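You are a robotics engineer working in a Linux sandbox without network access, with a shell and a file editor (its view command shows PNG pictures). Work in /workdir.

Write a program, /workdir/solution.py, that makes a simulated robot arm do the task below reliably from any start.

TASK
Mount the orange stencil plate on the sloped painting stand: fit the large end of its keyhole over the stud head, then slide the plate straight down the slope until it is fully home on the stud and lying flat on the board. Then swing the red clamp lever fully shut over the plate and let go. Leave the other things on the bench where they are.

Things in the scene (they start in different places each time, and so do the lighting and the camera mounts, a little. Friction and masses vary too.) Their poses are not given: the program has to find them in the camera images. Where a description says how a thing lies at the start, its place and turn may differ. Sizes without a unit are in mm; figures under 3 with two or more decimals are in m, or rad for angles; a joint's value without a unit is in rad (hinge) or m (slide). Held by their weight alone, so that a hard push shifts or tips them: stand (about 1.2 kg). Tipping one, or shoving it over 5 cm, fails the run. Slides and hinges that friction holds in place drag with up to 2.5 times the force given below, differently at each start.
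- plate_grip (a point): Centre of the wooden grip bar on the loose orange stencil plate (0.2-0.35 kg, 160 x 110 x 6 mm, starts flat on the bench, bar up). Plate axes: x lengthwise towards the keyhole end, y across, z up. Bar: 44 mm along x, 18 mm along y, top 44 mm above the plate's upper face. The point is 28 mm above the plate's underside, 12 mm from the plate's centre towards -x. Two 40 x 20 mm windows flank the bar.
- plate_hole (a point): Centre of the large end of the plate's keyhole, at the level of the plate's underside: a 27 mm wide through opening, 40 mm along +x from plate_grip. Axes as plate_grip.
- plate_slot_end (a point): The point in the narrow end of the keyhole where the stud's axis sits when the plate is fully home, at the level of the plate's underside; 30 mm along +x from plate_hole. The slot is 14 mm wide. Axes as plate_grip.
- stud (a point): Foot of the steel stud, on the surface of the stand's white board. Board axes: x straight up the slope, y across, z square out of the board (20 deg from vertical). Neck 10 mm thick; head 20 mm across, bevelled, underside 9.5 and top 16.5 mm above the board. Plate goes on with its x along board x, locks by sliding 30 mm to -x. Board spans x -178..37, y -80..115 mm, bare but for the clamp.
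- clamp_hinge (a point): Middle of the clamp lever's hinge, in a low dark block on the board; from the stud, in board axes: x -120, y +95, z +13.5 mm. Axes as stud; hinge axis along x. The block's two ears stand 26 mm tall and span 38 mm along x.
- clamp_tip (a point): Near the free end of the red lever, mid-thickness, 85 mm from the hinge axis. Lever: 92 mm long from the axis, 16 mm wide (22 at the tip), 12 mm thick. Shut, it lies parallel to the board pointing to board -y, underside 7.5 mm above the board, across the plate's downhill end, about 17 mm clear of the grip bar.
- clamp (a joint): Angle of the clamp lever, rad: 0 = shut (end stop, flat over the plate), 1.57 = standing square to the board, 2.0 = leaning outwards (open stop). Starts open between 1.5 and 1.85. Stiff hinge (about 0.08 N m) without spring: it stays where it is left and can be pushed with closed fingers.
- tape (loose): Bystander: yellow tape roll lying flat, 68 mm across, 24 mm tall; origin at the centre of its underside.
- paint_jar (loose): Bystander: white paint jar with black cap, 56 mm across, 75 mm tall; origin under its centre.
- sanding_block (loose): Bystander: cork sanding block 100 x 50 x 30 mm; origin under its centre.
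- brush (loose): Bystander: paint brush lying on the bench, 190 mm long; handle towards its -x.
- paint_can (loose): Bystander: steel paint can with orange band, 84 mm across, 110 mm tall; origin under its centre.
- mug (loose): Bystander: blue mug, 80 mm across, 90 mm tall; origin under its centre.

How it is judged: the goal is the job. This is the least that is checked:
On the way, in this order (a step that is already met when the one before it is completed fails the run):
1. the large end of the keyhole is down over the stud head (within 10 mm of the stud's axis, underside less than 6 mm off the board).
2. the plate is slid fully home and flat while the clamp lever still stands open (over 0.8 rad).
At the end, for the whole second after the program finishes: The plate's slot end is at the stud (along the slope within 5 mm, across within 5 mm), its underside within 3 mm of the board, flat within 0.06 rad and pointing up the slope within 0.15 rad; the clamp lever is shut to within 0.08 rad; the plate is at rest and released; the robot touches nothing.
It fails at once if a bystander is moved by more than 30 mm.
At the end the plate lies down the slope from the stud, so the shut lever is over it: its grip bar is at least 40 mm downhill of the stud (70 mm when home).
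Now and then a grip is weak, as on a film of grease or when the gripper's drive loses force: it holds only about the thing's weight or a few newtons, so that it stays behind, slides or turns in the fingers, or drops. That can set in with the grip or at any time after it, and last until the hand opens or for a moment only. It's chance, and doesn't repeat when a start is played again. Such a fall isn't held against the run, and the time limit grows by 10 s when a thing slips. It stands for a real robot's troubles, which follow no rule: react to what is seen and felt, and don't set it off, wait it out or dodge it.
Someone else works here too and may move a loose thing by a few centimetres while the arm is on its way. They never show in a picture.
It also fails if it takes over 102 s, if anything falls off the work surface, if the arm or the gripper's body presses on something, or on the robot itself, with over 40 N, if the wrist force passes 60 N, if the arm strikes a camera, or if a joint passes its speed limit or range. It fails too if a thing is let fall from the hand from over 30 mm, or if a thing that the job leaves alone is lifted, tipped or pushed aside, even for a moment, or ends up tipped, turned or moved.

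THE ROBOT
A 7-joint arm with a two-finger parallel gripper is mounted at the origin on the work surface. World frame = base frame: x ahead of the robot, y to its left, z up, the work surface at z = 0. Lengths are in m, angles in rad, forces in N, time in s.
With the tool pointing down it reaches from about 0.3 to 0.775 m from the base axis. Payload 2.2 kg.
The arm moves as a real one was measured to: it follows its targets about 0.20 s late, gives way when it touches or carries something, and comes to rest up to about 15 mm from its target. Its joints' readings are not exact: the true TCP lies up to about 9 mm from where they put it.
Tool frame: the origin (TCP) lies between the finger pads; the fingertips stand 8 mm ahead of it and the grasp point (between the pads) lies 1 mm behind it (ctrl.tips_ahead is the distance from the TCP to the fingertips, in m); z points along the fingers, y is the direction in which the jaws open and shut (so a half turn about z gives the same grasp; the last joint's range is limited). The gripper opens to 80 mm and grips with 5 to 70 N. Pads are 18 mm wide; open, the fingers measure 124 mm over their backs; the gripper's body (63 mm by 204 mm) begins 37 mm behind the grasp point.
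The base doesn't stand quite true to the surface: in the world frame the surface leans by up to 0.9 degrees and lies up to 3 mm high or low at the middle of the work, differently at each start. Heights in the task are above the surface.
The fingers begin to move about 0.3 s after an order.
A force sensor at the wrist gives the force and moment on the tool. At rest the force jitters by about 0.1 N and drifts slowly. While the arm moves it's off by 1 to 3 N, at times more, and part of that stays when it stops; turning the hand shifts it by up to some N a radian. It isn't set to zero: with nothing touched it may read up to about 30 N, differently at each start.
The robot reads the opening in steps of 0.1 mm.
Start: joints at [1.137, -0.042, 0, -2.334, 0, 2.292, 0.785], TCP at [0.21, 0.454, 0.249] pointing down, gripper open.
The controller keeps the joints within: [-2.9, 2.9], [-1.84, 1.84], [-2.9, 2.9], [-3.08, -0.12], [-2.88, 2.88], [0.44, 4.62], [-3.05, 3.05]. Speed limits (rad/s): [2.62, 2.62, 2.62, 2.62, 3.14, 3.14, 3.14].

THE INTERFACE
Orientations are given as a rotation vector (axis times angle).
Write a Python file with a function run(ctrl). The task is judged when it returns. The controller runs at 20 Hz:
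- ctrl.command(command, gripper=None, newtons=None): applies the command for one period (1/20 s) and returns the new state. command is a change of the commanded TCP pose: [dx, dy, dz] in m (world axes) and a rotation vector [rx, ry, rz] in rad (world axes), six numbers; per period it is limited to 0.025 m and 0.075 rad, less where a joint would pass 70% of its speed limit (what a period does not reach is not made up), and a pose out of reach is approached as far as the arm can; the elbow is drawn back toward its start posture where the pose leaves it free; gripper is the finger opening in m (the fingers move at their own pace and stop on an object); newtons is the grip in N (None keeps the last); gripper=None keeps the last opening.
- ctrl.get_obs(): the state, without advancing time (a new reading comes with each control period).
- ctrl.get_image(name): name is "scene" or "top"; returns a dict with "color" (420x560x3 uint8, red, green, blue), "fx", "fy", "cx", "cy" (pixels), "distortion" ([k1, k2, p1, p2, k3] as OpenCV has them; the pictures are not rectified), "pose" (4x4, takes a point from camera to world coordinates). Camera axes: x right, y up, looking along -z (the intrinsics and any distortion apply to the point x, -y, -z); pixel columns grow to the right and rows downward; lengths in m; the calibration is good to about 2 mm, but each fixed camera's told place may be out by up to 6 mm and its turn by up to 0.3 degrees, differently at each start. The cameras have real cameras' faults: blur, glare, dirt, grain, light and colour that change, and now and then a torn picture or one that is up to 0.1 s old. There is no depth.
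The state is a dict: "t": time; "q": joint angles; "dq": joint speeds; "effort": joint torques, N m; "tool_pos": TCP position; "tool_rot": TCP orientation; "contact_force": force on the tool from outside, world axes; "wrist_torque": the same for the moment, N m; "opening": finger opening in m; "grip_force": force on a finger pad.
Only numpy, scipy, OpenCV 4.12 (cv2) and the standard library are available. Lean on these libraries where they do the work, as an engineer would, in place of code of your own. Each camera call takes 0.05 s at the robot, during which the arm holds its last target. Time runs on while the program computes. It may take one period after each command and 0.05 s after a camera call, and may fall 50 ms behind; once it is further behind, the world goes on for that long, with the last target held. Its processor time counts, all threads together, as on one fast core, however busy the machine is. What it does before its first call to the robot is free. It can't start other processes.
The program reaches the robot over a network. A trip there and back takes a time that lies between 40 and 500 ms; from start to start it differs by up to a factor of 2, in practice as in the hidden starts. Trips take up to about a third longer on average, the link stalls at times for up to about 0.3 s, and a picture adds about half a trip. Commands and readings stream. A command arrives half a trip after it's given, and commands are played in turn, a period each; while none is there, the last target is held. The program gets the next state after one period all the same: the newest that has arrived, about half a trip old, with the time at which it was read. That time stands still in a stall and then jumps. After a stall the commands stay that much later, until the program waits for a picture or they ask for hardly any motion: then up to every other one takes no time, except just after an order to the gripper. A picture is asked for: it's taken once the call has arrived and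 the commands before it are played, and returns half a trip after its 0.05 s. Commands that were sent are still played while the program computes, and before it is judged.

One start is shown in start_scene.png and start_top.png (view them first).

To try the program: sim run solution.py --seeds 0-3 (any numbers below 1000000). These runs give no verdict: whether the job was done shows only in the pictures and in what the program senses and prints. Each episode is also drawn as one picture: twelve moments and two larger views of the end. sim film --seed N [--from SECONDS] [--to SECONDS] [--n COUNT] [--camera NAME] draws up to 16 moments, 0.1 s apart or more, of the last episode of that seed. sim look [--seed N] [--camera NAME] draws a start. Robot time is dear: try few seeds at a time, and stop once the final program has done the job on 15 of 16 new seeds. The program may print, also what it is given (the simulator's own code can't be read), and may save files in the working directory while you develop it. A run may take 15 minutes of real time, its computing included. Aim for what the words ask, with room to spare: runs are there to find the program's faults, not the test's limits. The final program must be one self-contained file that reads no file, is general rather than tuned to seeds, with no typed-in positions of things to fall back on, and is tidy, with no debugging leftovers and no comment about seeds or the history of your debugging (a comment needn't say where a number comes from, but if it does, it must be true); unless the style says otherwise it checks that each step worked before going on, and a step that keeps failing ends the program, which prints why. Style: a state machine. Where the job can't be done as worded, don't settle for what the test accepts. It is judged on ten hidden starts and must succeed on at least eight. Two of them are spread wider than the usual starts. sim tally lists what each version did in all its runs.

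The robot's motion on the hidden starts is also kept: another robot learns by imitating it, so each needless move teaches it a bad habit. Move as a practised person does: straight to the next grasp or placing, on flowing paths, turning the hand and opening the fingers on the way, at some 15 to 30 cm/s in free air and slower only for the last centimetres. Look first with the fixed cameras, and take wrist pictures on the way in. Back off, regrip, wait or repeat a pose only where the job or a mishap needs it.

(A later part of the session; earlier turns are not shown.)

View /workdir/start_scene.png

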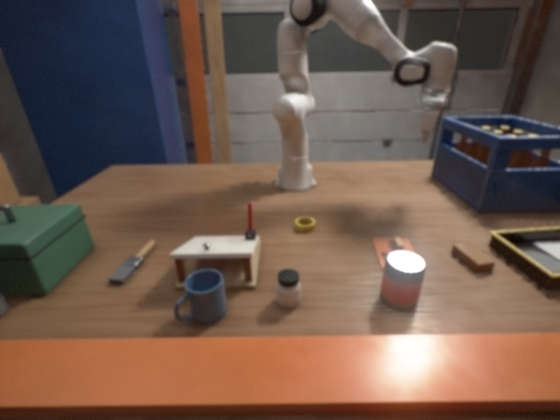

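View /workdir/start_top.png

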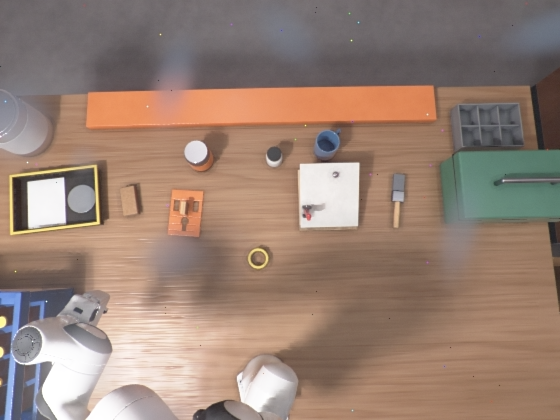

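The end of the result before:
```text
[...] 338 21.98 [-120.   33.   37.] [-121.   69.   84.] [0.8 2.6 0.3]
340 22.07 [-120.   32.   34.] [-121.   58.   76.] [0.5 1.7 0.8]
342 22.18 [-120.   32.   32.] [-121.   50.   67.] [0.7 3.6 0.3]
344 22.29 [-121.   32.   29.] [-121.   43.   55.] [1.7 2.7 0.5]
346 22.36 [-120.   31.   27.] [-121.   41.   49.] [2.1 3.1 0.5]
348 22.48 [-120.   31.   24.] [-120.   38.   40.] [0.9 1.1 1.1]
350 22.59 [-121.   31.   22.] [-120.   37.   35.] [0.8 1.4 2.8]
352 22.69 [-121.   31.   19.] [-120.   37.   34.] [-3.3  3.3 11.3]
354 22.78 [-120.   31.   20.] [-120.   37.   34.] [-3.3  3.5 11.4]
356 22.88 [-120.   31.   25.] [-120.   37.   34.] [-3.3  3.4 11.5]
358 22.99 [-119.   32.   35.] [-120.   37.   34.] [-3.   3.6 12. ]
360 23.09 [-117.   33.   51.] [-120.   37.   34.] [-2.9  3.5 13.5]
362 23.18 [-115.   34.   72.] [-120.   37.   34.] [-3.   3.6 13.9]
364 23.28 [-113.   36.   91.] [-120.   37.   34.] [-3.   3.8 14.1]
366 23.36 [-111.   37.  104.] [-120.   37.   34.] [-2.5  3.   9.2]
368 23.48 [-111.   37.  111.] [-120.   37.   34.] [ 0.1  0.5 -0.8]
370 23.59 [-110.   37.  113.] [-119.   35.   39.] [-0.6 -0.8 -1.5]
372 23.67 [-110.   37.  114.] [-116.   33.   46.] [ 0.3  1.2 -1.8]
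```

```bash
cd /workdir && sed -n '/the job$/,$p' solution.py; python - <<'E'
import ast,re
s=open('solution.py').read();t=ast.parse(s)
names=[n.name for n in ast.walk(t) if isinstance(n,(ast.FunctionDef,ast.ClassDef))]+[n.id for n in ast.walk(t) if isinstance(n,ast.Name) and isinstance(n.ctx,ast.Store)]+[n.attr for n in ast.walk(t) if isinstance(n,ast.Attribute) and isinstance(n.ctx,ast.Store)]
print('single use:',[n for n in set(names) if len(re.findall(r'\b'+n+r'\b',s))<2], 'longest line',max(map(len,s.splitlines())))
E
```

```text
# ---------------------------------------------------------------- the job

HOVER = 0.036  # The hole's height above the board when the plate is measured in the hand.
PLATE_WEIGHT = 2.7
NOSE_DOWN = 0.022  # A nose that is up would butt against the stud's head instead of passing under it.
SEATED = 0.007  # A hole below this height is down over the stud's head.
LIGHT_GRIP = 12
PRESS = 1.0
ROOM = 0.020  # The gap wanted between the palm and tall things.
BEHIND_LEVER = np.array([HINGE[0], 0.168, 0.088])  # In the board's frame; clear of the lever even at its open stop.
# Ways to hold the bar: the TCP in the plate's frame, whether by the bar's ends, and a cost. By the ends the hand
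# hides more of the plate; high up the pads hold less, but the palm passes over a low neighbour.
GRASPS = [([0.005, 0, 0.036], 0, 0), ([0, 0, 0.038], 1, 4), ([0.005, 0, 0.044], 0, 5), ([0, 0, 0.044], 1, 9)]
TRIES = 5
UNCLEAR = "the plate in the hand is not clear in the pictures"
SLIPPED = "the plate slipped out of the fingers"
END_FOR_END = pose(0.024 * X, turn(np.pi * Z))
HAND_POINTS = np.vstack([PALM_POINTS, grid(0, np.linspace(-0.05, 0.05, 5), [0.008, -0.015])])


class Failure(Exception):
    """The job cannot go on."""


def clearance(frames, points, obstacles):
    swept = np.vstack([apply(frame, points) for frame in frames])
    return np.min(cdist(swept, obstacles[:, :3]) - obstacles[:, 3])


def moved(body, was):
    change = difference(body.frame, was.frame)
    return norm(change[:3]) > 0.005 or norm(change[3:]) > 0.08


class Job:
    """Each state does one step, checks it, and returns the state to go on with (None when the job is done)."""

    def __init__(self, ctrl):
        self.arm = Arm(ctrl)
        self.cameras = {}        # Camera frames, once they are brought into register.
        self.board = self.plate = None
        self.pots = []
        self.rest = None         # A free place on the bench: where the plate lay at first.
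        self.grip = None         # The tool's planned frame on the plate.
        self.width = None        # The bar's width between the fingers.
        self.carry_spin = None   # The hand's turn from the grasp to the stand.
        self.in_hand = None      # The plate's frame relative to the tool's readings.
        self.swung = False       # Whether the plate has turned between the fingers.
        self.offset = np.zeros(3)  # The tool's readings less its place in the pictures, in board axes.
        self.visits = Counter()
        self.trouble = None

    def run(self):
        state = self.survey
        while state:
            self.visits[state.__name__] += 1
            if self.visits[state.__name__] > TRIES:
                raise Failure(f"'{state.__name__}' was tried {TRIES} times; the last trouble: {self.trouble}")
            state = state()

    def note(self, event):
        print(f"{self.arm.obs['t']:.1f} s: {event}")

    def mishap(self, trouble, state):
        self.note(trouble)
        self.trouble = trouble
        return state

    # ---- seeing

    def view(self, name):
        return View(self.arm.picture(name), self.cameras.get(name))

    def look(self):
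        scene = self.view("scene")
        return [self.view("top"), scene]

    def screens(self):
        """What may hide the plate."""
        return np.vstack([self.arm.solid(), self.obstacles()])

    def find_pots(self, top):
        """The bystanders that are tall enough to meet the hand."""
        self.pots = []
        for shape in (CAN, MUG, JAR):
            frames = candidates([top], shape, pose(), BENCH, [np.eye(3)], 3, self.screens())
            found = [best_fit([Body(shape, frame)], [top], NOTHING) for frame in frames]
            clearest = max(abs(seen) for _, seen in found)
            if shape is CAN:  # The mug is as round and as wide, but darker inside than the can's lid.
                lid = grid([-0.02, 0, 0.02], [-0.02, 0, 0.02], shape.level)
                found = [(pot, -top.at("dark", apply(pot.frame, lid)).mean())
                         for pot, seen in found if abs(seen) >= 0.65 * clearest]
            self.pots.append(max(found, key=lambda pair: pair[1])[0])

    def find_plate(self, views, plane, region, rotations, count=2, flips=(pose(), END_FOR_END)):
        frames = candidates(views, PLATE, plane, region, rotations, count, self.arm.solid())
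        guesses = [Body(PLATE, frame @ flip, ON_BENCH, plane[:3, :3]) for frame in frames for flip in flips]
        return best_fit(guesses, views, self.screens())

    def find_fallen_plate(self, views):
        """The plate may lie on the bench, lie on the board, or lean on something."""
        found = [self.find_plate(views, pose(), BENCH, yaws(180, 7.5)),
                 self.find_plate(views, self.board.frame, (-0.25, 0.08, -0.14, 0.17), yaws(180, 7.5))]
        flat, seen = max(found, key=lambda pair: pair[1])
        if seen < 0.62:
            ray = views[0].eye - flat.frame[:3, 3]
            guesses = [Body(PLATE, pose(flat.frame[:3, 3] + ray / ray[2] * (height - flat.frame[2, 3]),
                                        turn(lean) @ turn(heading(flat.frame) * Z)), (0.02,) * 3 + (0.2,) * 3)
                       for height in (0.012, 0.03, 0.055, 0.08) for lean in 0.25 * np.array([0 * X, -Y, Y, -X, X])]
            leaning, leaning_seen = best_fit(guesses, views, self.screens())
            if leaning_seen > seen + 0.03 and apply(leaning.frame, PLATE_POINTS)[:, 2].min() > -0.012:
                return leaning, leaning_seen
        return flat, seen

    def follow_pots(self, top):
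        """Keep up with bystanders that someone has moved."""
        screens = self.arm.solid()
        for index, pot in enumerate(self.pots):
            clarity = top.clarity(pot, screens)
            if len(clarity) > 8 and clarity.mean() < 0.25:
                frames = candidates([top], pot.shape, pot.frame, around(0.06), [np.eye(3)], 1, screens)
                found, seen = best_fit([Body(pot.shape, frames[0])], [top], screens)
                if seen > 0.35:
                    self.pots[index] = found

    def follow_board(self, views, plate, gain=0.0):
        """Keep up with a stand that has shifted, if that fits better by `gain`; a plate at the given frame hides part."""
        cover = balls(apply(plate, PLATE_POINTS), 0.016)
        screens = np.vstack([self.arm.solid(), cover] + [pot.solid() for pot in self.pots])
        guesses = [Body(BOARD, shifted(self.board.frame, shift), (0.02, 0.02, 0, 0, 0, 0.05))
                   for shift in grid([-0.025, 0, 0.025], [-0.025, 0, 0.025], 0)]
        board, seen = best_fit(guesses, views, screens)
        if seen > max(0.42, quality(self.board, views, screens) + gain):
            self.board = board

    # ---- geometry of the job

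    @property
    def axes(self):
        return self.board.frame[:3, :3]

    def obstacles(self):
        slab = balls(apply(self.board.frame, BOARD_POINTS), 0.014)
        return np.vstack([slab, self.board.solid()] + [pot.solid() for pot in self.pots])

    def hole(self):
        """Where the large hole of the plate in the hand is, in the board's frame."""
        return apply(inv(self.board.frame) @ self.arm.tool @ self.in_hand, HOLE)

    def tool_for(self, hole):
        """The tool's frame that puts the large hole at a place in the board's frame."""
        return self.board.frame @ pose(hole, turn(NOSE_DOWN * Y)) @ pose(-HOLE) @ inv(self.in_hand)

    def over_lever(self, grip, place):
        """The tool's frame with the TCP at a place in the board's frame and the hand heading as it held the plate.

        Square to the board the arm would be close to a singular posture here and swing its shoulder widely.
        So the hand is upright. It leans, in the arm's own plane, only low down where the palm must clear the bar
        and far out where the arm would be fully stretched.
        """
        frame = pose(apply(self.board.frame, self.offset + place))
        lean = max(np.interp(place[2], [0.03, 0.08], [0.24, 0]), np.interp(norm(frame[:2, 3]), [0.76, 0.84], [0, 0.24]))
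        frame[:3, :3] = turn(-lean * turn(bearing(frame) * Z) @ Y) @ turn(heading(self.board.frame @ grip) * Z) @ DOWN
        return frame

    def lever_route(self, places, turning):
        frames = [self.over_lever(self.grip, place) for place in places]
        return route(self.arm.goal, [frame[:3, 3] for frame in frames[:-1]], frames[-1], turning=turning)

    def on_stud(self, plate):
        """Whether a plate lies flat on the board with the stud somewhere in its keyhole."""
        on_board = inv(plate) @ self.board.frame
        x, y, z = on_board[:3, 3]
        return HOLE[0] - 0.009 < x < SLOT_END[0] + 0.005 and abs(y) < 0.009 and abs(z) < SEATED and on_board[2, 2] > 0.996

    def is_home(self, plate):
        on_board = inv(self.board.frame) @ plate
        miss = apply(on_board, SLOT_END)
        return self.on_stud(plate) and miss[0] < 0.0035 and abs(miss[1]) < 0.004 and abs(heading(on_board)) < 0.1

    def hand_offset(self):
        """With the plate home in the hand: the tool's readings less its true place, in board axes.

        Across the jaws the fingers are centred on the bar, so the plate tells all. Along them the same offset
        also shifted the grasp, and it shows only as far as the plate has been turned since.
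        """
        shift = apply(inv(self.board.frame), self.arm.tool[:3, 3]) - self.grip[:3, 3] + SLOT_END
        jaws, shown = np.abs(self.grip[:3, 1]), 1 - np.cos(self.carry_spin)
        return shift * (jaws + (X + Y - jaws) * shown / (1 + shown ** 2))

    def dropped(self):
        return self.arm.opening < self.width - 0.005

    def room(self, grip):
        """The gap between the palm and the nearest tall thing at a grasp."""
        return clearance([self.plate.frame @ grip], PALM_POINTS, self.obstacles())

    def wrist_strain(self, grip, first, second):
        """A cost for nearing the wrist's stop if the hand turns by `first` to the grasp and by `second` to the stand.

        Beyond the stop the hand falls short of its heading. At the grasp a little of that does no harm, as the
        closing jaws turn the plate; at the stand the plate would lie askew.
        """
        start, pick, place = self.arm.goal, self.plate.frame @ grip, self.board.frame @ pose(-HOLE) @ grip
        q, excess = self.arm.q, []
        if abs(q[6] + bearing(pick) - bearing(start) - first) > 3.5:
            return np.inf
        stops = [start, pick, place, self.over_lever(grip, BEHIND_LEVER)]
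        for begin, end, spin in zip(stops, stops[1:], (first, second, 0)):
            via = [stop[:3, 3] - 0.12 * stop[:3, 2] for stop in (begin, end)]
            for frame in [*route(begin, via, end, spin, (0.15, 0.93), count=20)[1:], *[end] * 5]:
                q = joints_towards(q, frame, 4)[0]
            excess.append(abs(q[6]) - WRIST_STOP)
        return (np.interp(excess[0], [-0.08, 0.04, 0.22], [0, 1.5, 8], right=np.inf)
                + np.interp(max(excess[1:]), [-0.08, 0.02], [0, 2], right=np.inf))

    def plan_grasp(self):
        """Choose the grasp: room for the palm, wrist within range, least turning. Returns the turn to get there."""
        plate = self.plate.frame
        shortest = wrapped(heading(self.board.frame) - heading(plate))
        options = []
        for (place, by_ends, drawback), half_turns in itertools.product(GRASPS, (0, 1)):
            grip = pose(place, turn((half_turns + by_ends / 2) * np.pi * Z) @ DOWN)
            cost = drawback + np.interp(self.room(grip), [0, ROOM], [16, 0], left=np.inf)
            for first in wrapped(heading(plate @ grip) - heading(self.arm.goal)) + np.array([-2, 0, 2]) * np.pi:
                for second in (shortest, shortest - np.copysign(2 * np.pi, shortest)):
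                    options.append((cost + 0.5 * abs(first) + abs(second), grip, first, second, BAR[1 - by_ends]))
        least, choice = np.inf, None
        for cost, grip, first, second, width in sorted(options, key=lambda option: option[0]):
            if cost < least:
                cost += self.wrist_strain(grip, first, second)
            if cost < least:
                least, choice = cost, (grip, first, second, width)
        if choice is None:
            raise Failure("no grasp has room for the hand and keeps the wrist within its range")
        self.grip, spin, self.carry_spin, self.width = choice
        return spin

    def grasp_still_good(self):
        first = wrapped(heading(self.plate.frame @ self.grip) - heading(self.arm.goal))
        self.carry_spin += wrapped(heading(self.board.frame) - heading(self.plate.frame) - self.carry_spin)
        return self.room(self.grip) > 0.7 * ROOM and self.wrist_strain(self.grip, first, self.carry_spin) < np.inf

    def grasp_or_approach(self):
        """Plan afresh; go straight down if the hand is already about right."""
        spin = self.plan_grasp()
        beside = norm(apply(inv(self.plate.frame), self.arm.goal[:3, 3])[:2])
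        return self.grasp if abs(spin) < 0.5 and beside < 0.05 else self.approach

    def arch(self, end, spin, points, asides=(0,)):
        """A low route that leaves and arrives along the fingers and keeps the points clear of the tall things.

        It may swing up the slope by one of the `asides` before it comes down.
        """
        start, obstacles = self.arm.goal, self.obstacles()

        def backed(frame, height):
            return frame[:3, 3] + frame[:3, 2] * (height - frame[2, 3]) / frame[2, 2]

        heights = np.arange(max(end[2, 3] + 0.05, min(start[2, 3] + 0.07, 0.2)), 0.35, 0.025)
        for height, steep, aside in itertools.product(heights, (False, True), asides):
            rising = height > start[2, 3] + 0.03
            via = [backed(start, (start[2, 3] + height) / 2), *[backed(start, height)] * (1 + steep)] if rising else []
            middle = (start[:2, 3] + end[:2, 3]) / 2
            if norm(middle) < 0.38 and norm(middle - end[:2, 3]) > 0.15:
                via.append(np.r_[unit(middle) * 0.42, max(height, start[2, 3])])
            via.append(backed(end, height) + aside * self.axes[:, 0])
            path = route(start, via, end, spin, ((0.15 + 0.1 * steep) * rising, 0.93))
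            ends = min(clearance([stop], points, obstacles) for stop in (start, end))
            if clearance(path[::2], points, obstacles) > min(0.02, ends - 0.005):
                break
        return path

    def let_go(self):
        """Open the fingers while the arm eases off whatever it was pressing on."""
        arm = self.arm
        arm.push = np.zeros(3)
        arm.fingers(self.width + 0.034)
        start, ease = arm.goal, difference(arm.tool, arm.goal) * (not arm.trimming.any())
        for share in np.linspace(0, 1, 7)[1:]:
            arm.step(nudged(start, share * ease))
        arm.trimming = EVERY_WAY

    # ---- states

    def survey(self):
        """Find the stand, the tall bystanders and the plate, and bring the two cameras into register on them."""
< truncated lines 288-301 >
...ishap("the plate is not to be seen", self.survey)
        fit([self.board, self.plate], views, screens, (3, 2, 1.5), move_cameras=True)
        self.cameras = {"top": top.frame, "scene": scene.frame}
        self.rest = self.plate.frame
        for pot in self.pots:  # The gaps that matter are those near the plate: stand the pots on its level.
            pot.frame[2, 3] = self.rest[2, 3]
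            fit([pot], [top], NOTHING, (3, 2))
        return self.approach

    def approach(self):
        """Go to just above the bar and see that the plate still lies where it did."""
        arm = self.arm
        spin = self.plan_grasp()
        arm.fingers(min(OPEN, self.width + 0.044))
        arm.follow(self.arch(self.plate.frame @ pose(0.08 * Z) @ self.grip, spin, HAND_POINTS))
        views = self.look()
        self.follow_pots(views[0])
        before = quality(self.plate, views, self.screens())
        found, seen = self.find_plate(views[::-1], self.plate.frame, around(0.08), yaws(45, 7.5), 3, [pose()])
        if moved(found, self.plate) and seen > max(0.35, before + 0.06):
            self.note("the plate has been moved")
            self.plate = found
        elif max(before, seen) < 0.35 and self.visits["approach"] == 1:
            return self.mishap("the plate is not clear under the hand", self.look_from_aside)
        return self.grasp if self.grasp_still_good() else self.grasp_or_approach()

    def grasp(self):
        """Come down around the bar and close on it."""
        arm = self.arm
        arm.tare()
        arm.fingers(min(OPEN, self.width + 0.044))
        pick, up = self.plate.frame @ self.grip, self.plate.frame[:3, 2]
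        path = route(arm.goal, [pick[:3, 3] + rise * up for rise in (0.065, 0.04)], pick, turning=(0, 0.6))
        closing = False

        def blocked():
            nonlocal closing
            if not closing and norm(arm.goal[:3, 3] - pick[:3, 3]) < 0.018:
                closing = True
                arm.fingers(0.0)
            return arm.force @ up > 8

        stopped = arm.follow(path, 0.18, 0.06, 0.028, blocked)
        stopped = stopped or arm.hold(40, lambda: blocked() or arm.opening < self.width + 0.001)
        if stopped and (arm.tool[:3, 3] - pick[:3, 3]) @ up > 0.010 and arm.force @ up > 4:
            arm.trimming = NO_WAY
            return self.mishap("the fingers met something above the grasp", self.recover)
        arm.hold(2)
        if abs(arm.opening - self.width) > 0.004:
            return self.mishap("the fingers did not close on the bar", self.recover)
        self.in_hand, self.swung = inv(self.grip), False
        if self.on_stud(self.plate.frame):
            self.in_hand = inv(arm.tool) @ self.plate.frame
            arm.tare()
            return self.slide
        squared = turn(difference(arm.tool, pick)[5] * Z) @ self.plate.frame[:3, :3]  # The jaws turn the bar their way.
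        self.in_hand[:3, :3] = arm.tool[:3, :3].T @ squared
        return self.carry

    def carry(self):
        """Lift the plate and bring its large hole above the stud."""
        arm = self.arm
        arm.push = PLATE_WEIGHT * Z
        points = apply(self.in_hand, PLATE_POINTS)
        path = self.arch(self.tool_for(HOVER * Z), self.carry_spin, points, asides=(0, 0.03, 0.06, 0.09))
        if arm.follow(path, SPEED, 0.06, 0.012, self.dropped) or arm.hold(2, self.dropped):
            arm.brake()
            return self.mishap(SLIPPED, self.recover)
        return self.align

    def align(self):
        """Measure how the plate sits in the hand, in the same pictures as the stand."""
        arm = self.arm
        scene, tool_then = self.view("scene"), arm.tool
        top, tool = self.view("top"), arm.tool
        if self.dropped():
            return self.mishap(SLIPPED, self.recover)
        expected = tool @ self.in_hand
        self.follow_board([top, scene], expected, gain=0.05)  # The hand hides most of it here.
        # The arm was still settling for the first picture: carry that camera along with the hand.
        scene.frame = tool @ inv(tool_then) @ scene.frame
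        (plate, seen), (swung, swung_seen) = held_plate([top, scene], expected, arm.solid(), self.screens())
        from_above = max(quality(body, [top], self.screens()) for body in (plate, swung))
        across = expected[:3, 1]
        angle = difference(swung.frame, expected)[3:] @ across
        self.swung = self.width == BAR[1] and angle > 0.09 and swung_seen > seen + 0.03
        if self.swung:
            self.note(f"the plate has swung by {angle:.2f} rad between the fingers; the board will turn it back")
            turned_back = nudged(tool, np.r_[0, 0, 0, -angle * across]) @ inv(tool) @ swung.frame
            plate, seen = Body(PLATE, turned_back), swung_seen
        if min(seen, from_above) < 0.3 and self.trouble != UNCLEAR:
            return self.mishap(UNCLEAR, self.align)
        if seen < 0.2:
            return self.mishap("the plate does not sit in the hand as it was grasped", self.set_down)
        self.in_hand = inv(tool) @ plate.frame
        return self.hook

    def hook(self):
        """Lower the large hole over the stud's head until the plate is felt to lie on the board."""
        arm, normal = self.arm, self.axes[:, 2]
        arm.tare()
        if self.swung:
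            arm.fingers(0.0, LIGHT_GRIP)
        via = [self.tool_for(height * Z)[:3, 3] for height in (0.031, 0.026, 0.018)]
        path = route(arm.goal, via, self.tool_for(-0.018 * Z), turning=(0, 0.3))
        contact = deque([False], maxlen=20 if self.swung else 6)

        def stopped():
            contact.append(arm.force @ normal > 2.5)
            if contact[-1] or self.hole()[2] < 0.014:
                arm.trimming = NO_WAY
            return self.dropped() or all(contact) or contact[-1] and self.hole()[2] < SEATED

        if not arm.follow(path, 0.05, 0.028, 0.044, stopped):
            arm.hold(arm.delay, stopped)
        arm.push = -PRESS * normal
        if self.hole()[2] > SEATED:  # A light, steady push lets the head's bevel guide the hole.
            arm.move(self.tool_for((self.hole()[2] - 0.008) * Z), speed=0.04)
            arm.hold(arm.delay, lambda: self.hole()[2] < SEATED)
        if self.dropped():
            return self.mishap(SLIPPED, self.recover)
        if self.hole()[2] > SEATED:
            return self.mishap("the plate rests on the stud's head", self.feel)
        return self.slide

    def feel(self):
        """Spiral outwards on the stud's head until the hole drops over it."""
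        arm = self.arm
        top = self.hole()[2]
        angles = np.linspace(0, 6 * np.pi, 50)
        radii = np.linspace(0, 0.012, len(angles))
        spiral = np.c_[radii * np.cos(angles), radii * np.sin(angles), np.full(len(angles), top - 0.002)]
        places = [self.tool_for(hole) for hole in spiral]
        path = route(arm.goal, [place[:3, 3] for place in places], places[-1])
        if arm.follow(path, 0.025, until=lambda: self.dropped() or self.hole()[2] < top - 0.0035):
            arm.move(self.tool_for(self.hole() * [1, 1, 0]), speed=0.03)
            arm.hold(arm.delay + 4, lambda: self.hole()[2] < SEATED)
        if self.dropped():
            return self.mishap(SLIPPED, self.recover)
        if self.hole()[2] < SEATED:
            return self.slide
        return self.mishap("the hole did not find the stud", self.lift_off)

    def lift_off(self):
        """Take the plate off the stud for another look; every other time, for another grasp."""
        arm = self.arm
        arm.push = PLATE_WEIGHT * Z
        arm.fingers(0.0)
        arm.move(self.tool_for(HOVER * Z), [self.tool_for(self.hole() * [1, 1, 0] + HOVER * Z)[:3, 3]], speed=0.08)
        arm.trimming = EVERY_WAY
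        arm.hold(4)
        return self.align if self.visits["lift_off"] % 2 else self.set_down

    def slide(self):
        """Draw the plate down the slope until the slot's end stops it, and let go."""
        arm = self.arm
        arm.trimming = NO_WAY
        arm.push = -PRESS * self.axes[:, 2]
        home = (HOLE - SLOT_END)[0]
        _, across, height = self.hole()
        # The slot's end adds to the pull and takes load off the board.
        resistance = self.axes @ [1, 0, -0.25]
        to_go, sliding = deque([self.hole()[0] - home], maxlen=7), []

        def stopped():
            if arm.fresh:
                to_go.append(self.hole()[0] - home)
            if to_go[-1] > 0.006:
                if to_go[-1] < 0.022:
                    sliding.append(arm.force @ resistance)
                return self.dropped() or arm.force @ self.axes[:, 0] > 10
            extra = arm.force @ resistance - np.median(sliding or [0])
            return self.dropped() or extra > 1.8 or extra > 0.8 and to_go[0] - to_go[-1] < 0.0007

        def at(along):
            return self.tool_for([along, across, height - 0.002])

        via = [at(max(home, self.hole()[0] - 0.005))[:3, 3]]
        felt = arm.move(at(home - 0.017), via, speed=0.04, last_speed=0.014, last_stretch=0.017, until=stopped)
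        felt = felt or arm.hold(arm.delay, stopped)
        if self.dropped():
            return self.mishap(SLIPPED, self.recover)
        if to_go[-1] > 0.007:
            return self.mishap(f"the plate stuck {1000 * to_go[-1]:.0f} mm short of home", self.recover)
        if to_go[-1] < -0.008 and not felt:
            return self.mishap("the slot's end was not felt", self.unhook)
        self.offset = self.hand_offset()
        self.let_go()
        return self.reach_over

    def unhook(self):
        """Slide back to the large hole, in case the stud is in the slot after all."""
        self.arm.move(self.tool_for(self.hole() * [0, 1, 1]), speed=0.04)
        self.arm.hold(self.arm.delay)
        return self.lift_off

    def reach_over(self):
        """Arch over the lever to its outer side, closing the fingers on the way, and check the plate from there."""
        arm = self.arm
        here = apply(inv(self.board.frame), arm.goal[:3, 3]) - self.offset
        places = [[*here[:2], max(here[2], 0.10)], [-0.085, 0.03, 0.14], BEHIND_LEVER + [0, 0.004, 0.065], BEHIND_LEVER]
        path = self.lever_route(places, (0.05, 0.5))

        def close_when_clear():
            if apply(inv(self.board.frame), arm.goal[:3, 3])[2] > 0.075:
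                arm.fingers(0.0)

        arm.follow(path, 0.25, until=close_when_clear)
        views = [self.view("top")]
        if not self.sees_home(views):
            views = self.look()
            if not self.sees_home(views):
                return self.mishap("the plate is not home", self.recover)
        return self.clamp

    def sees_home(self, views):
        self.follow_board(views, self.board.frame @ pose(-SLOT_END))
        home = self.board.frame @ pose(-SLOT_END)
        guesses = [Body(PLATE, home @ pose(up * X), (0.01, 0.01, 0, 0, 0, 0.1), self.axes) for up in (0, 0.015, 0.03)]
        plate, seen = best_fit(guesses, views, self.screens())
        return seen > 0.35 and self.is_home(plate.frame)

    def clamp(self):
        """Sweep the lever over and press it onto its stop, then lift away and look at it."""
        arm, normal = self.arm, self.axes[:, 2]
        arm.tare()
        # The lever resists across the slope and out of the board, so only errors along the slope are taken up.
        uphill = np.r_[self.axes[:, 0], 0, 0, 0]
        arm.trimming = np.outer(uphill, uphill)
        x = HINGE[0]
        # The fingertips follow the lever's arc: were they to slide outwards on it, their friction would drag the stand.
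        places = [[x, 0.105, 0.108], [x, 0.046, 0.086], [x, 0.031, 0.042], [x, 0.031, 0.008]]
        path = self.lever_route(places, (0.1, 0.85))

        def height():
            return apply(inv(self.board.frame), arm.tool[:3, 3])[2]

        def pressed():
            return arm.force @ normal > (7 if height() < 0.042 else 16)

        felt = arm.follow(path, 0.15, 0.025, 0.032, pressed) or arm.hold(arm.delay, pressed)
        felt, on_lever = felt and height() < 0.042, height() > 0.022
        arm.move(shifted(arm.goal, -0.095 * arm.goal[:3, 2]))
        arm.trimming = EVERY_WAY
        lever = lever_angle(self.view("scene"), self.board.frame)
        if felt and lever < (0.15 if on_lever else 0.05):
            self.note("the plate is home and the lever is shut")
            return None
        if lever > 0.3 or not on_lever:  # The fingers missed it: try further up or down the slope.
            self.offset[0] -= 0.011 * self.visits["clamp"] * (-1) ** self.visits["clamp"]
        return self.mishap(f"the lever stands at {lever:.2f} rad", self.reach_over)

    def set_down(self):
        """Lay the plate back on the bench, for a fresh grasp."""
        arm = self.arm
        place = self.rest @ inv(self.in_hand)
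        path = self.arch(shifted(place, 0.04 * Z), -self.carry_spin, apply(self.in_hand, PLATE_POINTS))
        arm.follow(path, until=self.dropped)
        if not self.dropped():
            arm.hold(arm.delay)
            arm.tare()
            arm.fingers(0.0, LIGHT_GRIP)
            arm.trimming = NO_WAY
            arm.move(shifted(place, -0.02 * Z), speed=0.03, until=lambda: arm.force[2] > 8)
        return self.recover

    def recover(self):
        """Let go, lift clear and find the plate again."""
        arm = self.arm
        self.let_go()
        at_stand = norm(difference(arm.goal, self.board.frame)[:2]) < 0.25
        rise = np.clip((0.21 if at_stand else 0.12) - arm.goal[2, 3], 0, 0.09)
        if rise > 0.01:
            arm.move(shifted(arm.goal, -rise * arm.goal[:3, 2]))
        views = self.look()
        plate, seen = self.find_fallen_plate(views)
        return self.resume(plate, views) if seen > 0.45 else self.look_from_aside

    def look_from_aside(self):
        """Swing the arm out of the top camera's way and find the plate."""
        arm = self.arm
        now = bearing(arm.goal)
        aside = np.clip(now - np.copysign(1.0, now), -0.9, 0.9)
        away = pose(turn(aside * Z) @ [0.42, 0, 0.28], turn((heading(arm.goal) + aside - now) * Z) @ DOWN)
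        arm.move(away, [np.r_[arm.goal[:2, 3], 0.28]])
        views = self.look()
        plate, seen = self.find_fallen_plate(views)
        if seen < 0.28:
            return self.mishap("the plate is not to be seen", self.look_from_aside)
        return self.resume(plate, views)

    def resume(self, plate, views):
        """Take stock after a mishap and choose the state to go on with."""
        if plate.frame[2, 2] < 0.75:
            raise Failure("the plate leans too steeply to be grasped")
        self.plate = plate
        self.follow_pots(views[0])
        self.follow_board(views, plate.frame)
        return self.reach_over if self.is_home(plate.frame) else self.grasp_or_approach()


def run(ctrl):
    try:
        Job(ctrl).run()
    except Failure as failure:
        print("Stopped:", failure)
single use: [] longest line 122
```

```bash
cd /workdir && md5sum solution.py; sim run solution.py --seeds 800-807 | grep -v "drawn\|printed"; sim run solution.py --seeds 808-815 | grep -v "drawn\|printed"; sim tally | tail -3
```

```text
b3ffb86ce1a22282e9d5363821c051ff  solution.py
seed 800: ran (24.56 s, 0.96 s of it while the program computed)
  peaks (forces smoothed over 0.04 s; joint_speed as a share of its limit): {'wrist_N': 14.87, 'joint_speed': 0.48}; upsets: ['plate was moved 15 mm at 3.0 s']
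    4.9 s: the plate has been moved
    23.2 s: the plate is home and the lever is shut
seed 801: ran (24.17 s, 1.08 s of it while the program computed)
  peaks (forces smoothed over 0.04 s; joint_speed as a share of its limit): {'wrist_N': 14.27, 'joint_speed': 0.39}
    22.7 s: the plate is home and the lever is shut
seed 802: ran (24.45 s, 1.02 s of it while the program computed)
  peaks (forces smoothed over 0.04 s; joint_speed as a share of its limit): {'wrist_N': 15.91, 'joint_speed': 0.49}
    23.1 s: the plate is home and the lever is shut
seed 803: ran (24.58 s, 0.96 s of it while the program computed)
  peaks (forces smoothed over 0.04 s; joint_speed as a share of its limit): {'wrist_N': 14.04, 'joint_speed': 0.36}; upsets: ['plate was moved 28 mm at 4.7 s']
    5.8 s: the plate has been moved
    23.2 s: the plate is home and the lever is shut
seed 804: ran (54.03 s, 4.97 s of it while the program computed)
  peaks (forces smoothed over 0.04 s; joint_speed as a share of its limit): {'wrist_N': 16.61, 'joint_speed': 0.5}; upsets: ['plate was moved 20 mm at 3.4 s']
    5.4 s: the plate has been moved
    8.8 s: the plate slipped out of the fingers
    23.1 s: the plate slipped out of the fingers
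    52.6 s: the plate is home and the lever is shut
seed 805: ran (24.5 s, 1.18 s of it while the program computed)
  peaks (forces smoothed over 0.04 s; joint_speed as a share of its limit): {'wrist_N': 17.28, 'joint_speed': 0.49}
    23.1 s: the plate is home and the lever is shut
seed 806: ran (26.21 s, 1.16 s of it while the program computed)
  peaks (forces smoothed over 0.04 s; joint_speed as a share of its limit): {'wrist_N': 15.58, 'joint_speed': 0.46}
    24.8 s: the plate is home and the lever is shut
seed 807: ran (24.42 s, 0.98 s of it while the program computed)
  peaks (forces smoothed over 0.04 s; joint_speed as a share of its limit): {'wrist_N': 14.67, 'joint_speed': 0.34}; upsets: ['plate was moved 32 mm at 4.3 s']
    5.7 s: the plate has been moved
    23.0 s: the plate is home and the lever is shut
8 run
seed 808: ran (25.72 s, 1.2 s of it while the program computed)
  peaks (forces smoothed over 0.04 s; joint_speed as a share of its limit): {'wrist_N': 13.98, 'joint_speed': 0.47}; upsets: ['plate was moved 28 mm at 3.3 s']
    5.7 s: the plate has been moved
    24.3 s: the plate is home and the lever is shut
seed 809: ran (24.59 s, 1.16 s of it while the program computed)
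  peaks (forces smoothed over 0.04 s; joint_speed as a share of its limit): {'wrist_N': 16.73, 'joint_speed': 0.4}
    23.2 s: the plate is home and the lever is shut
seed 810: ran (23.71 s, 1.21 s of it while the program computed)
  peaks (forces smoothed over 0.04 s; joint_speed as a share of its limit): {'wrist_N': 13.93, 'joint_speed': 0.33}
    22.3 s: the plate is home and the lever is shut
seed 811: ran (23.35 s, 1.25 s of it while the program computed)
  peaks (forces smoothed over 0.04 s; joint_speed as a share of its limit): {'wrist_N': 20.61, 'joint_speed': 0.49}
    11.6 s: the plate has swung by 0.14 rad between the fingers; the board will turn it back
    21.9 s: the plate is home and the lever is shut
seed 812: ran (24.24 s, 1.19 s of it while the program computed)
  peaks (forces smoothed over 0.04 s; joint_speed as a share of its limit): {'wrist_N': 15.74, 'joint_speed': 0.35}
    22.8 s: the plate is home and the lever is shut
seed 813: ran (24.66 s, 1.1 s of it while the program computed)
  peaks (forces smoothed over 0.04 s; joint_speed as a share of its limit): {'wrist_N': 15.93, 'joint_speed': 0.5}; upsets: ['plate was moved 20 mm at 4.3 s']
    5.7 s: the plate has been moved
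    23.2 s: the plate is home and the lever is shut
seed 814: ran (22.92 s, 1.11 s of it while the program computed)
  peaks (forces smoothed over 0.04 s; joint_speed as a share of its limit): {'wrist_N': 18.71, 'joint_speed': 0.36}
    21.5 s: the plate is home and the lever is shut
seed 815: ran (21.63 s, 0.99 s of it while the program computed)
  peaks (forces smoothed over 0.04 s; joint_speed as a share of its limit): {'wrist_N': 15.64, 'joint_speed': 0.41}
    20.2 s: the plate is home and the lever is shut
8 run
version 29, dev/logged.py: 2 runs, on seeds 701,708; peak wrist force 18 N, highest fall 0 mm, largest shift of a thing to be left alone 0 mm
version 30, dev/logged.py: 3 runs, on seeds 701,708,715; peak wrist force 18 N, highest fall 0 mm, largest shift of a thing to be left alone 0 mm
version 31, solution.py as it stands: 16 runs, on seeds 800-815; peak wrist force 21 N, highest fall 1 mm, largest shift of a thing to be left alone 0 mm
```

```bash
cd /workdir && python - <<'E'
import cv2,numpy as np,glob
A,D=[],[]
for s in range(800,816):
    im=cv2.imread(glob.glob(f'pics/film_*_{s}.png')[0]);sc=im[675:,600:];first=im[:225,:300];last=im[450:675,900:1200]
    c=cv2.resize(sc[170:295,130:520],None,fx=1.6,fy=1.6,interpolation=cv2.INTER_CUBIC);cv2.putText(c,str(s),(4,20),0,.7,(0,255,0),2);A.append(c)
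    e=cv2.resize(np.clip(128+2*(last.astype(int)-first),0,255).astype(np.uint8)[80:190],None,fx=1.55,fy=1.55);cv2.putText(e,str(s),(4,16),0,.6,(0,0,255),2);D.append(e)
A+= [A[0]*0]*2
cv2.imwrite('dev/q.png',np.vstack([np.hstack(A[i:i+3]) for i in range(0,18,3)]));cv2.imwrite('dev/z.png',np.vstack([np.hstack(D[i:i+4]) for i in range(0,16,4)]))
E
sim film --seed 804 --from 6 --to 44 --n 16 --camera scene; ls pics/part_*_804.png; cp pics/part_*_804.png dev/r.png
```

View /workdir/dev/q.png

View /workdir/dev/z.png

View /workdir/dev/r.png

```text
picture: /workdir/pics/part_5_804.png
pics/part_5_804.png
```

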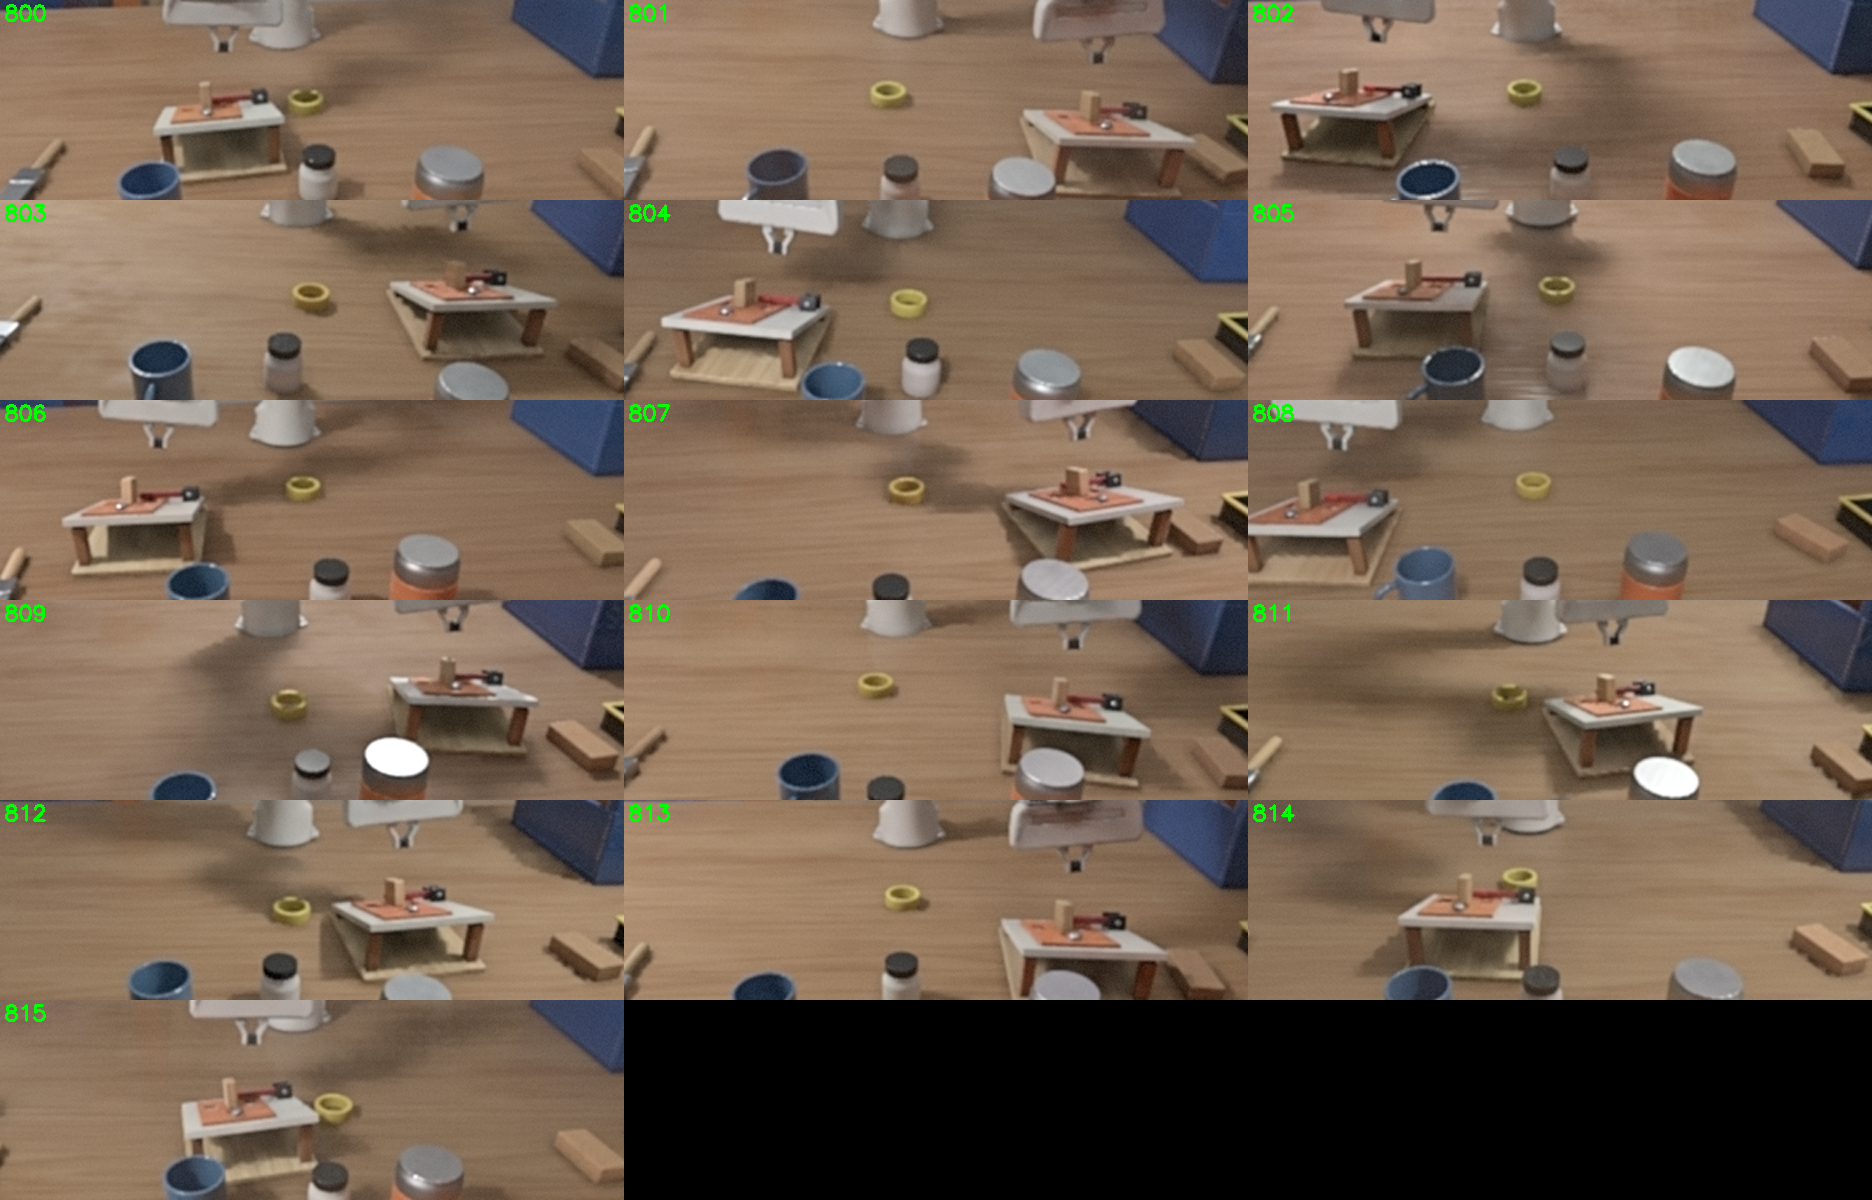

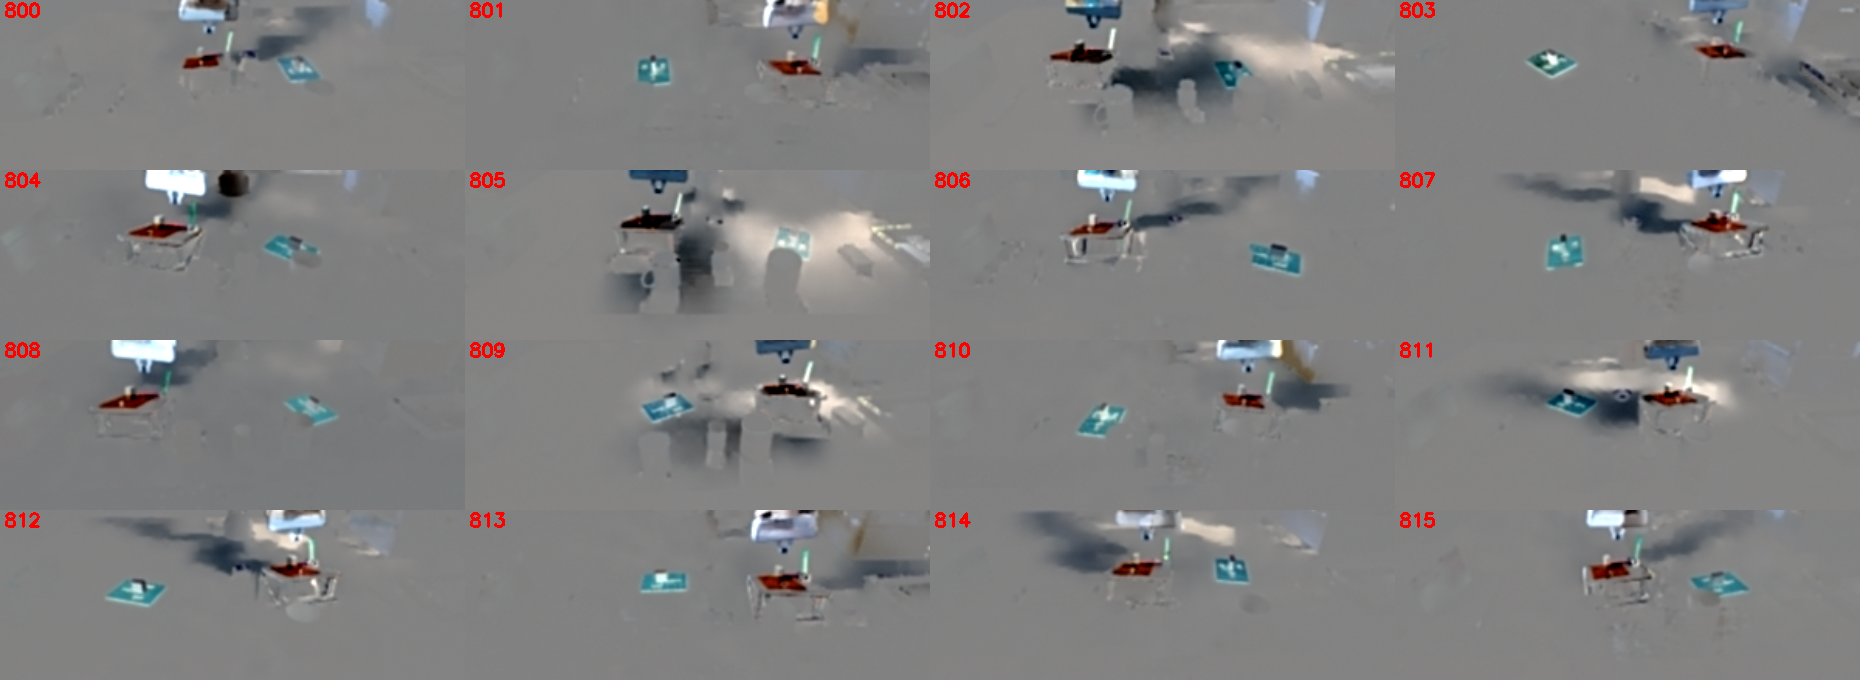

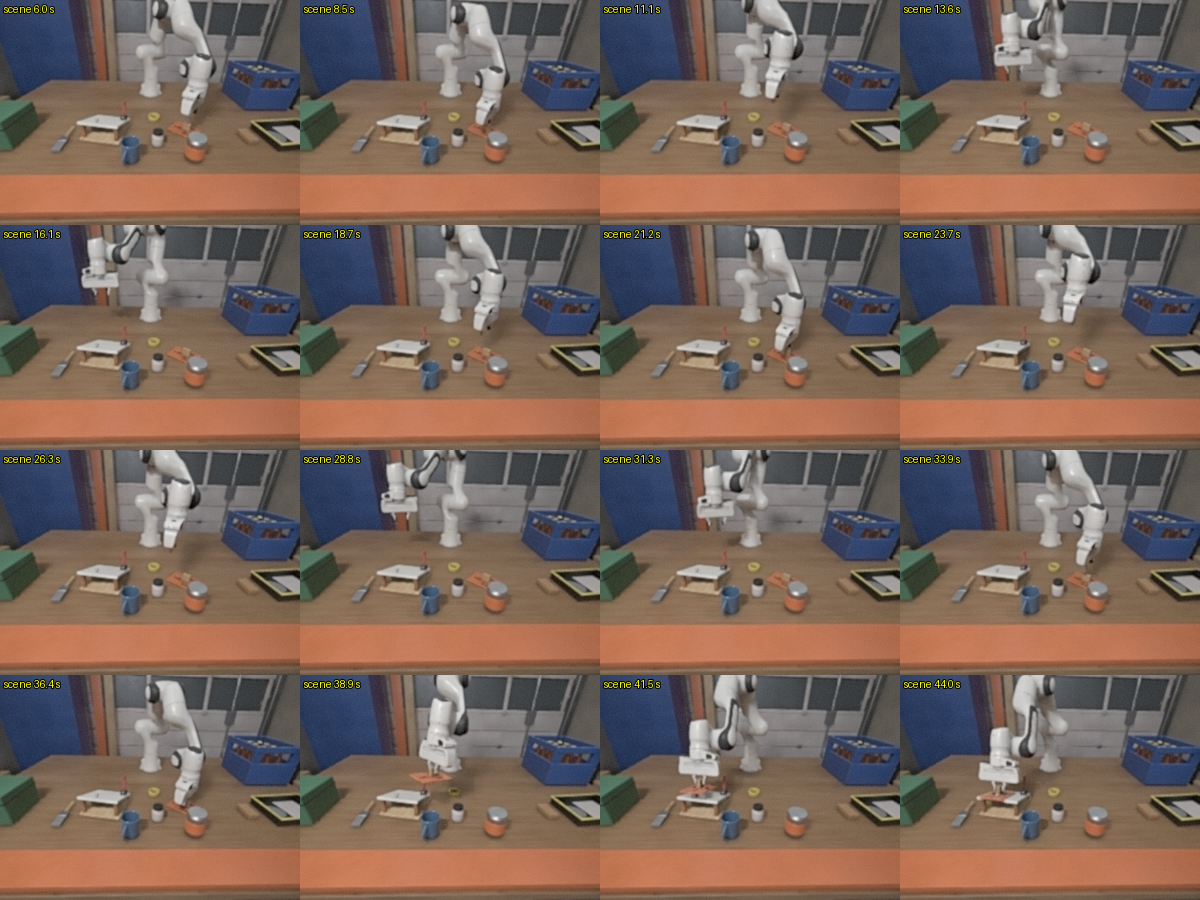

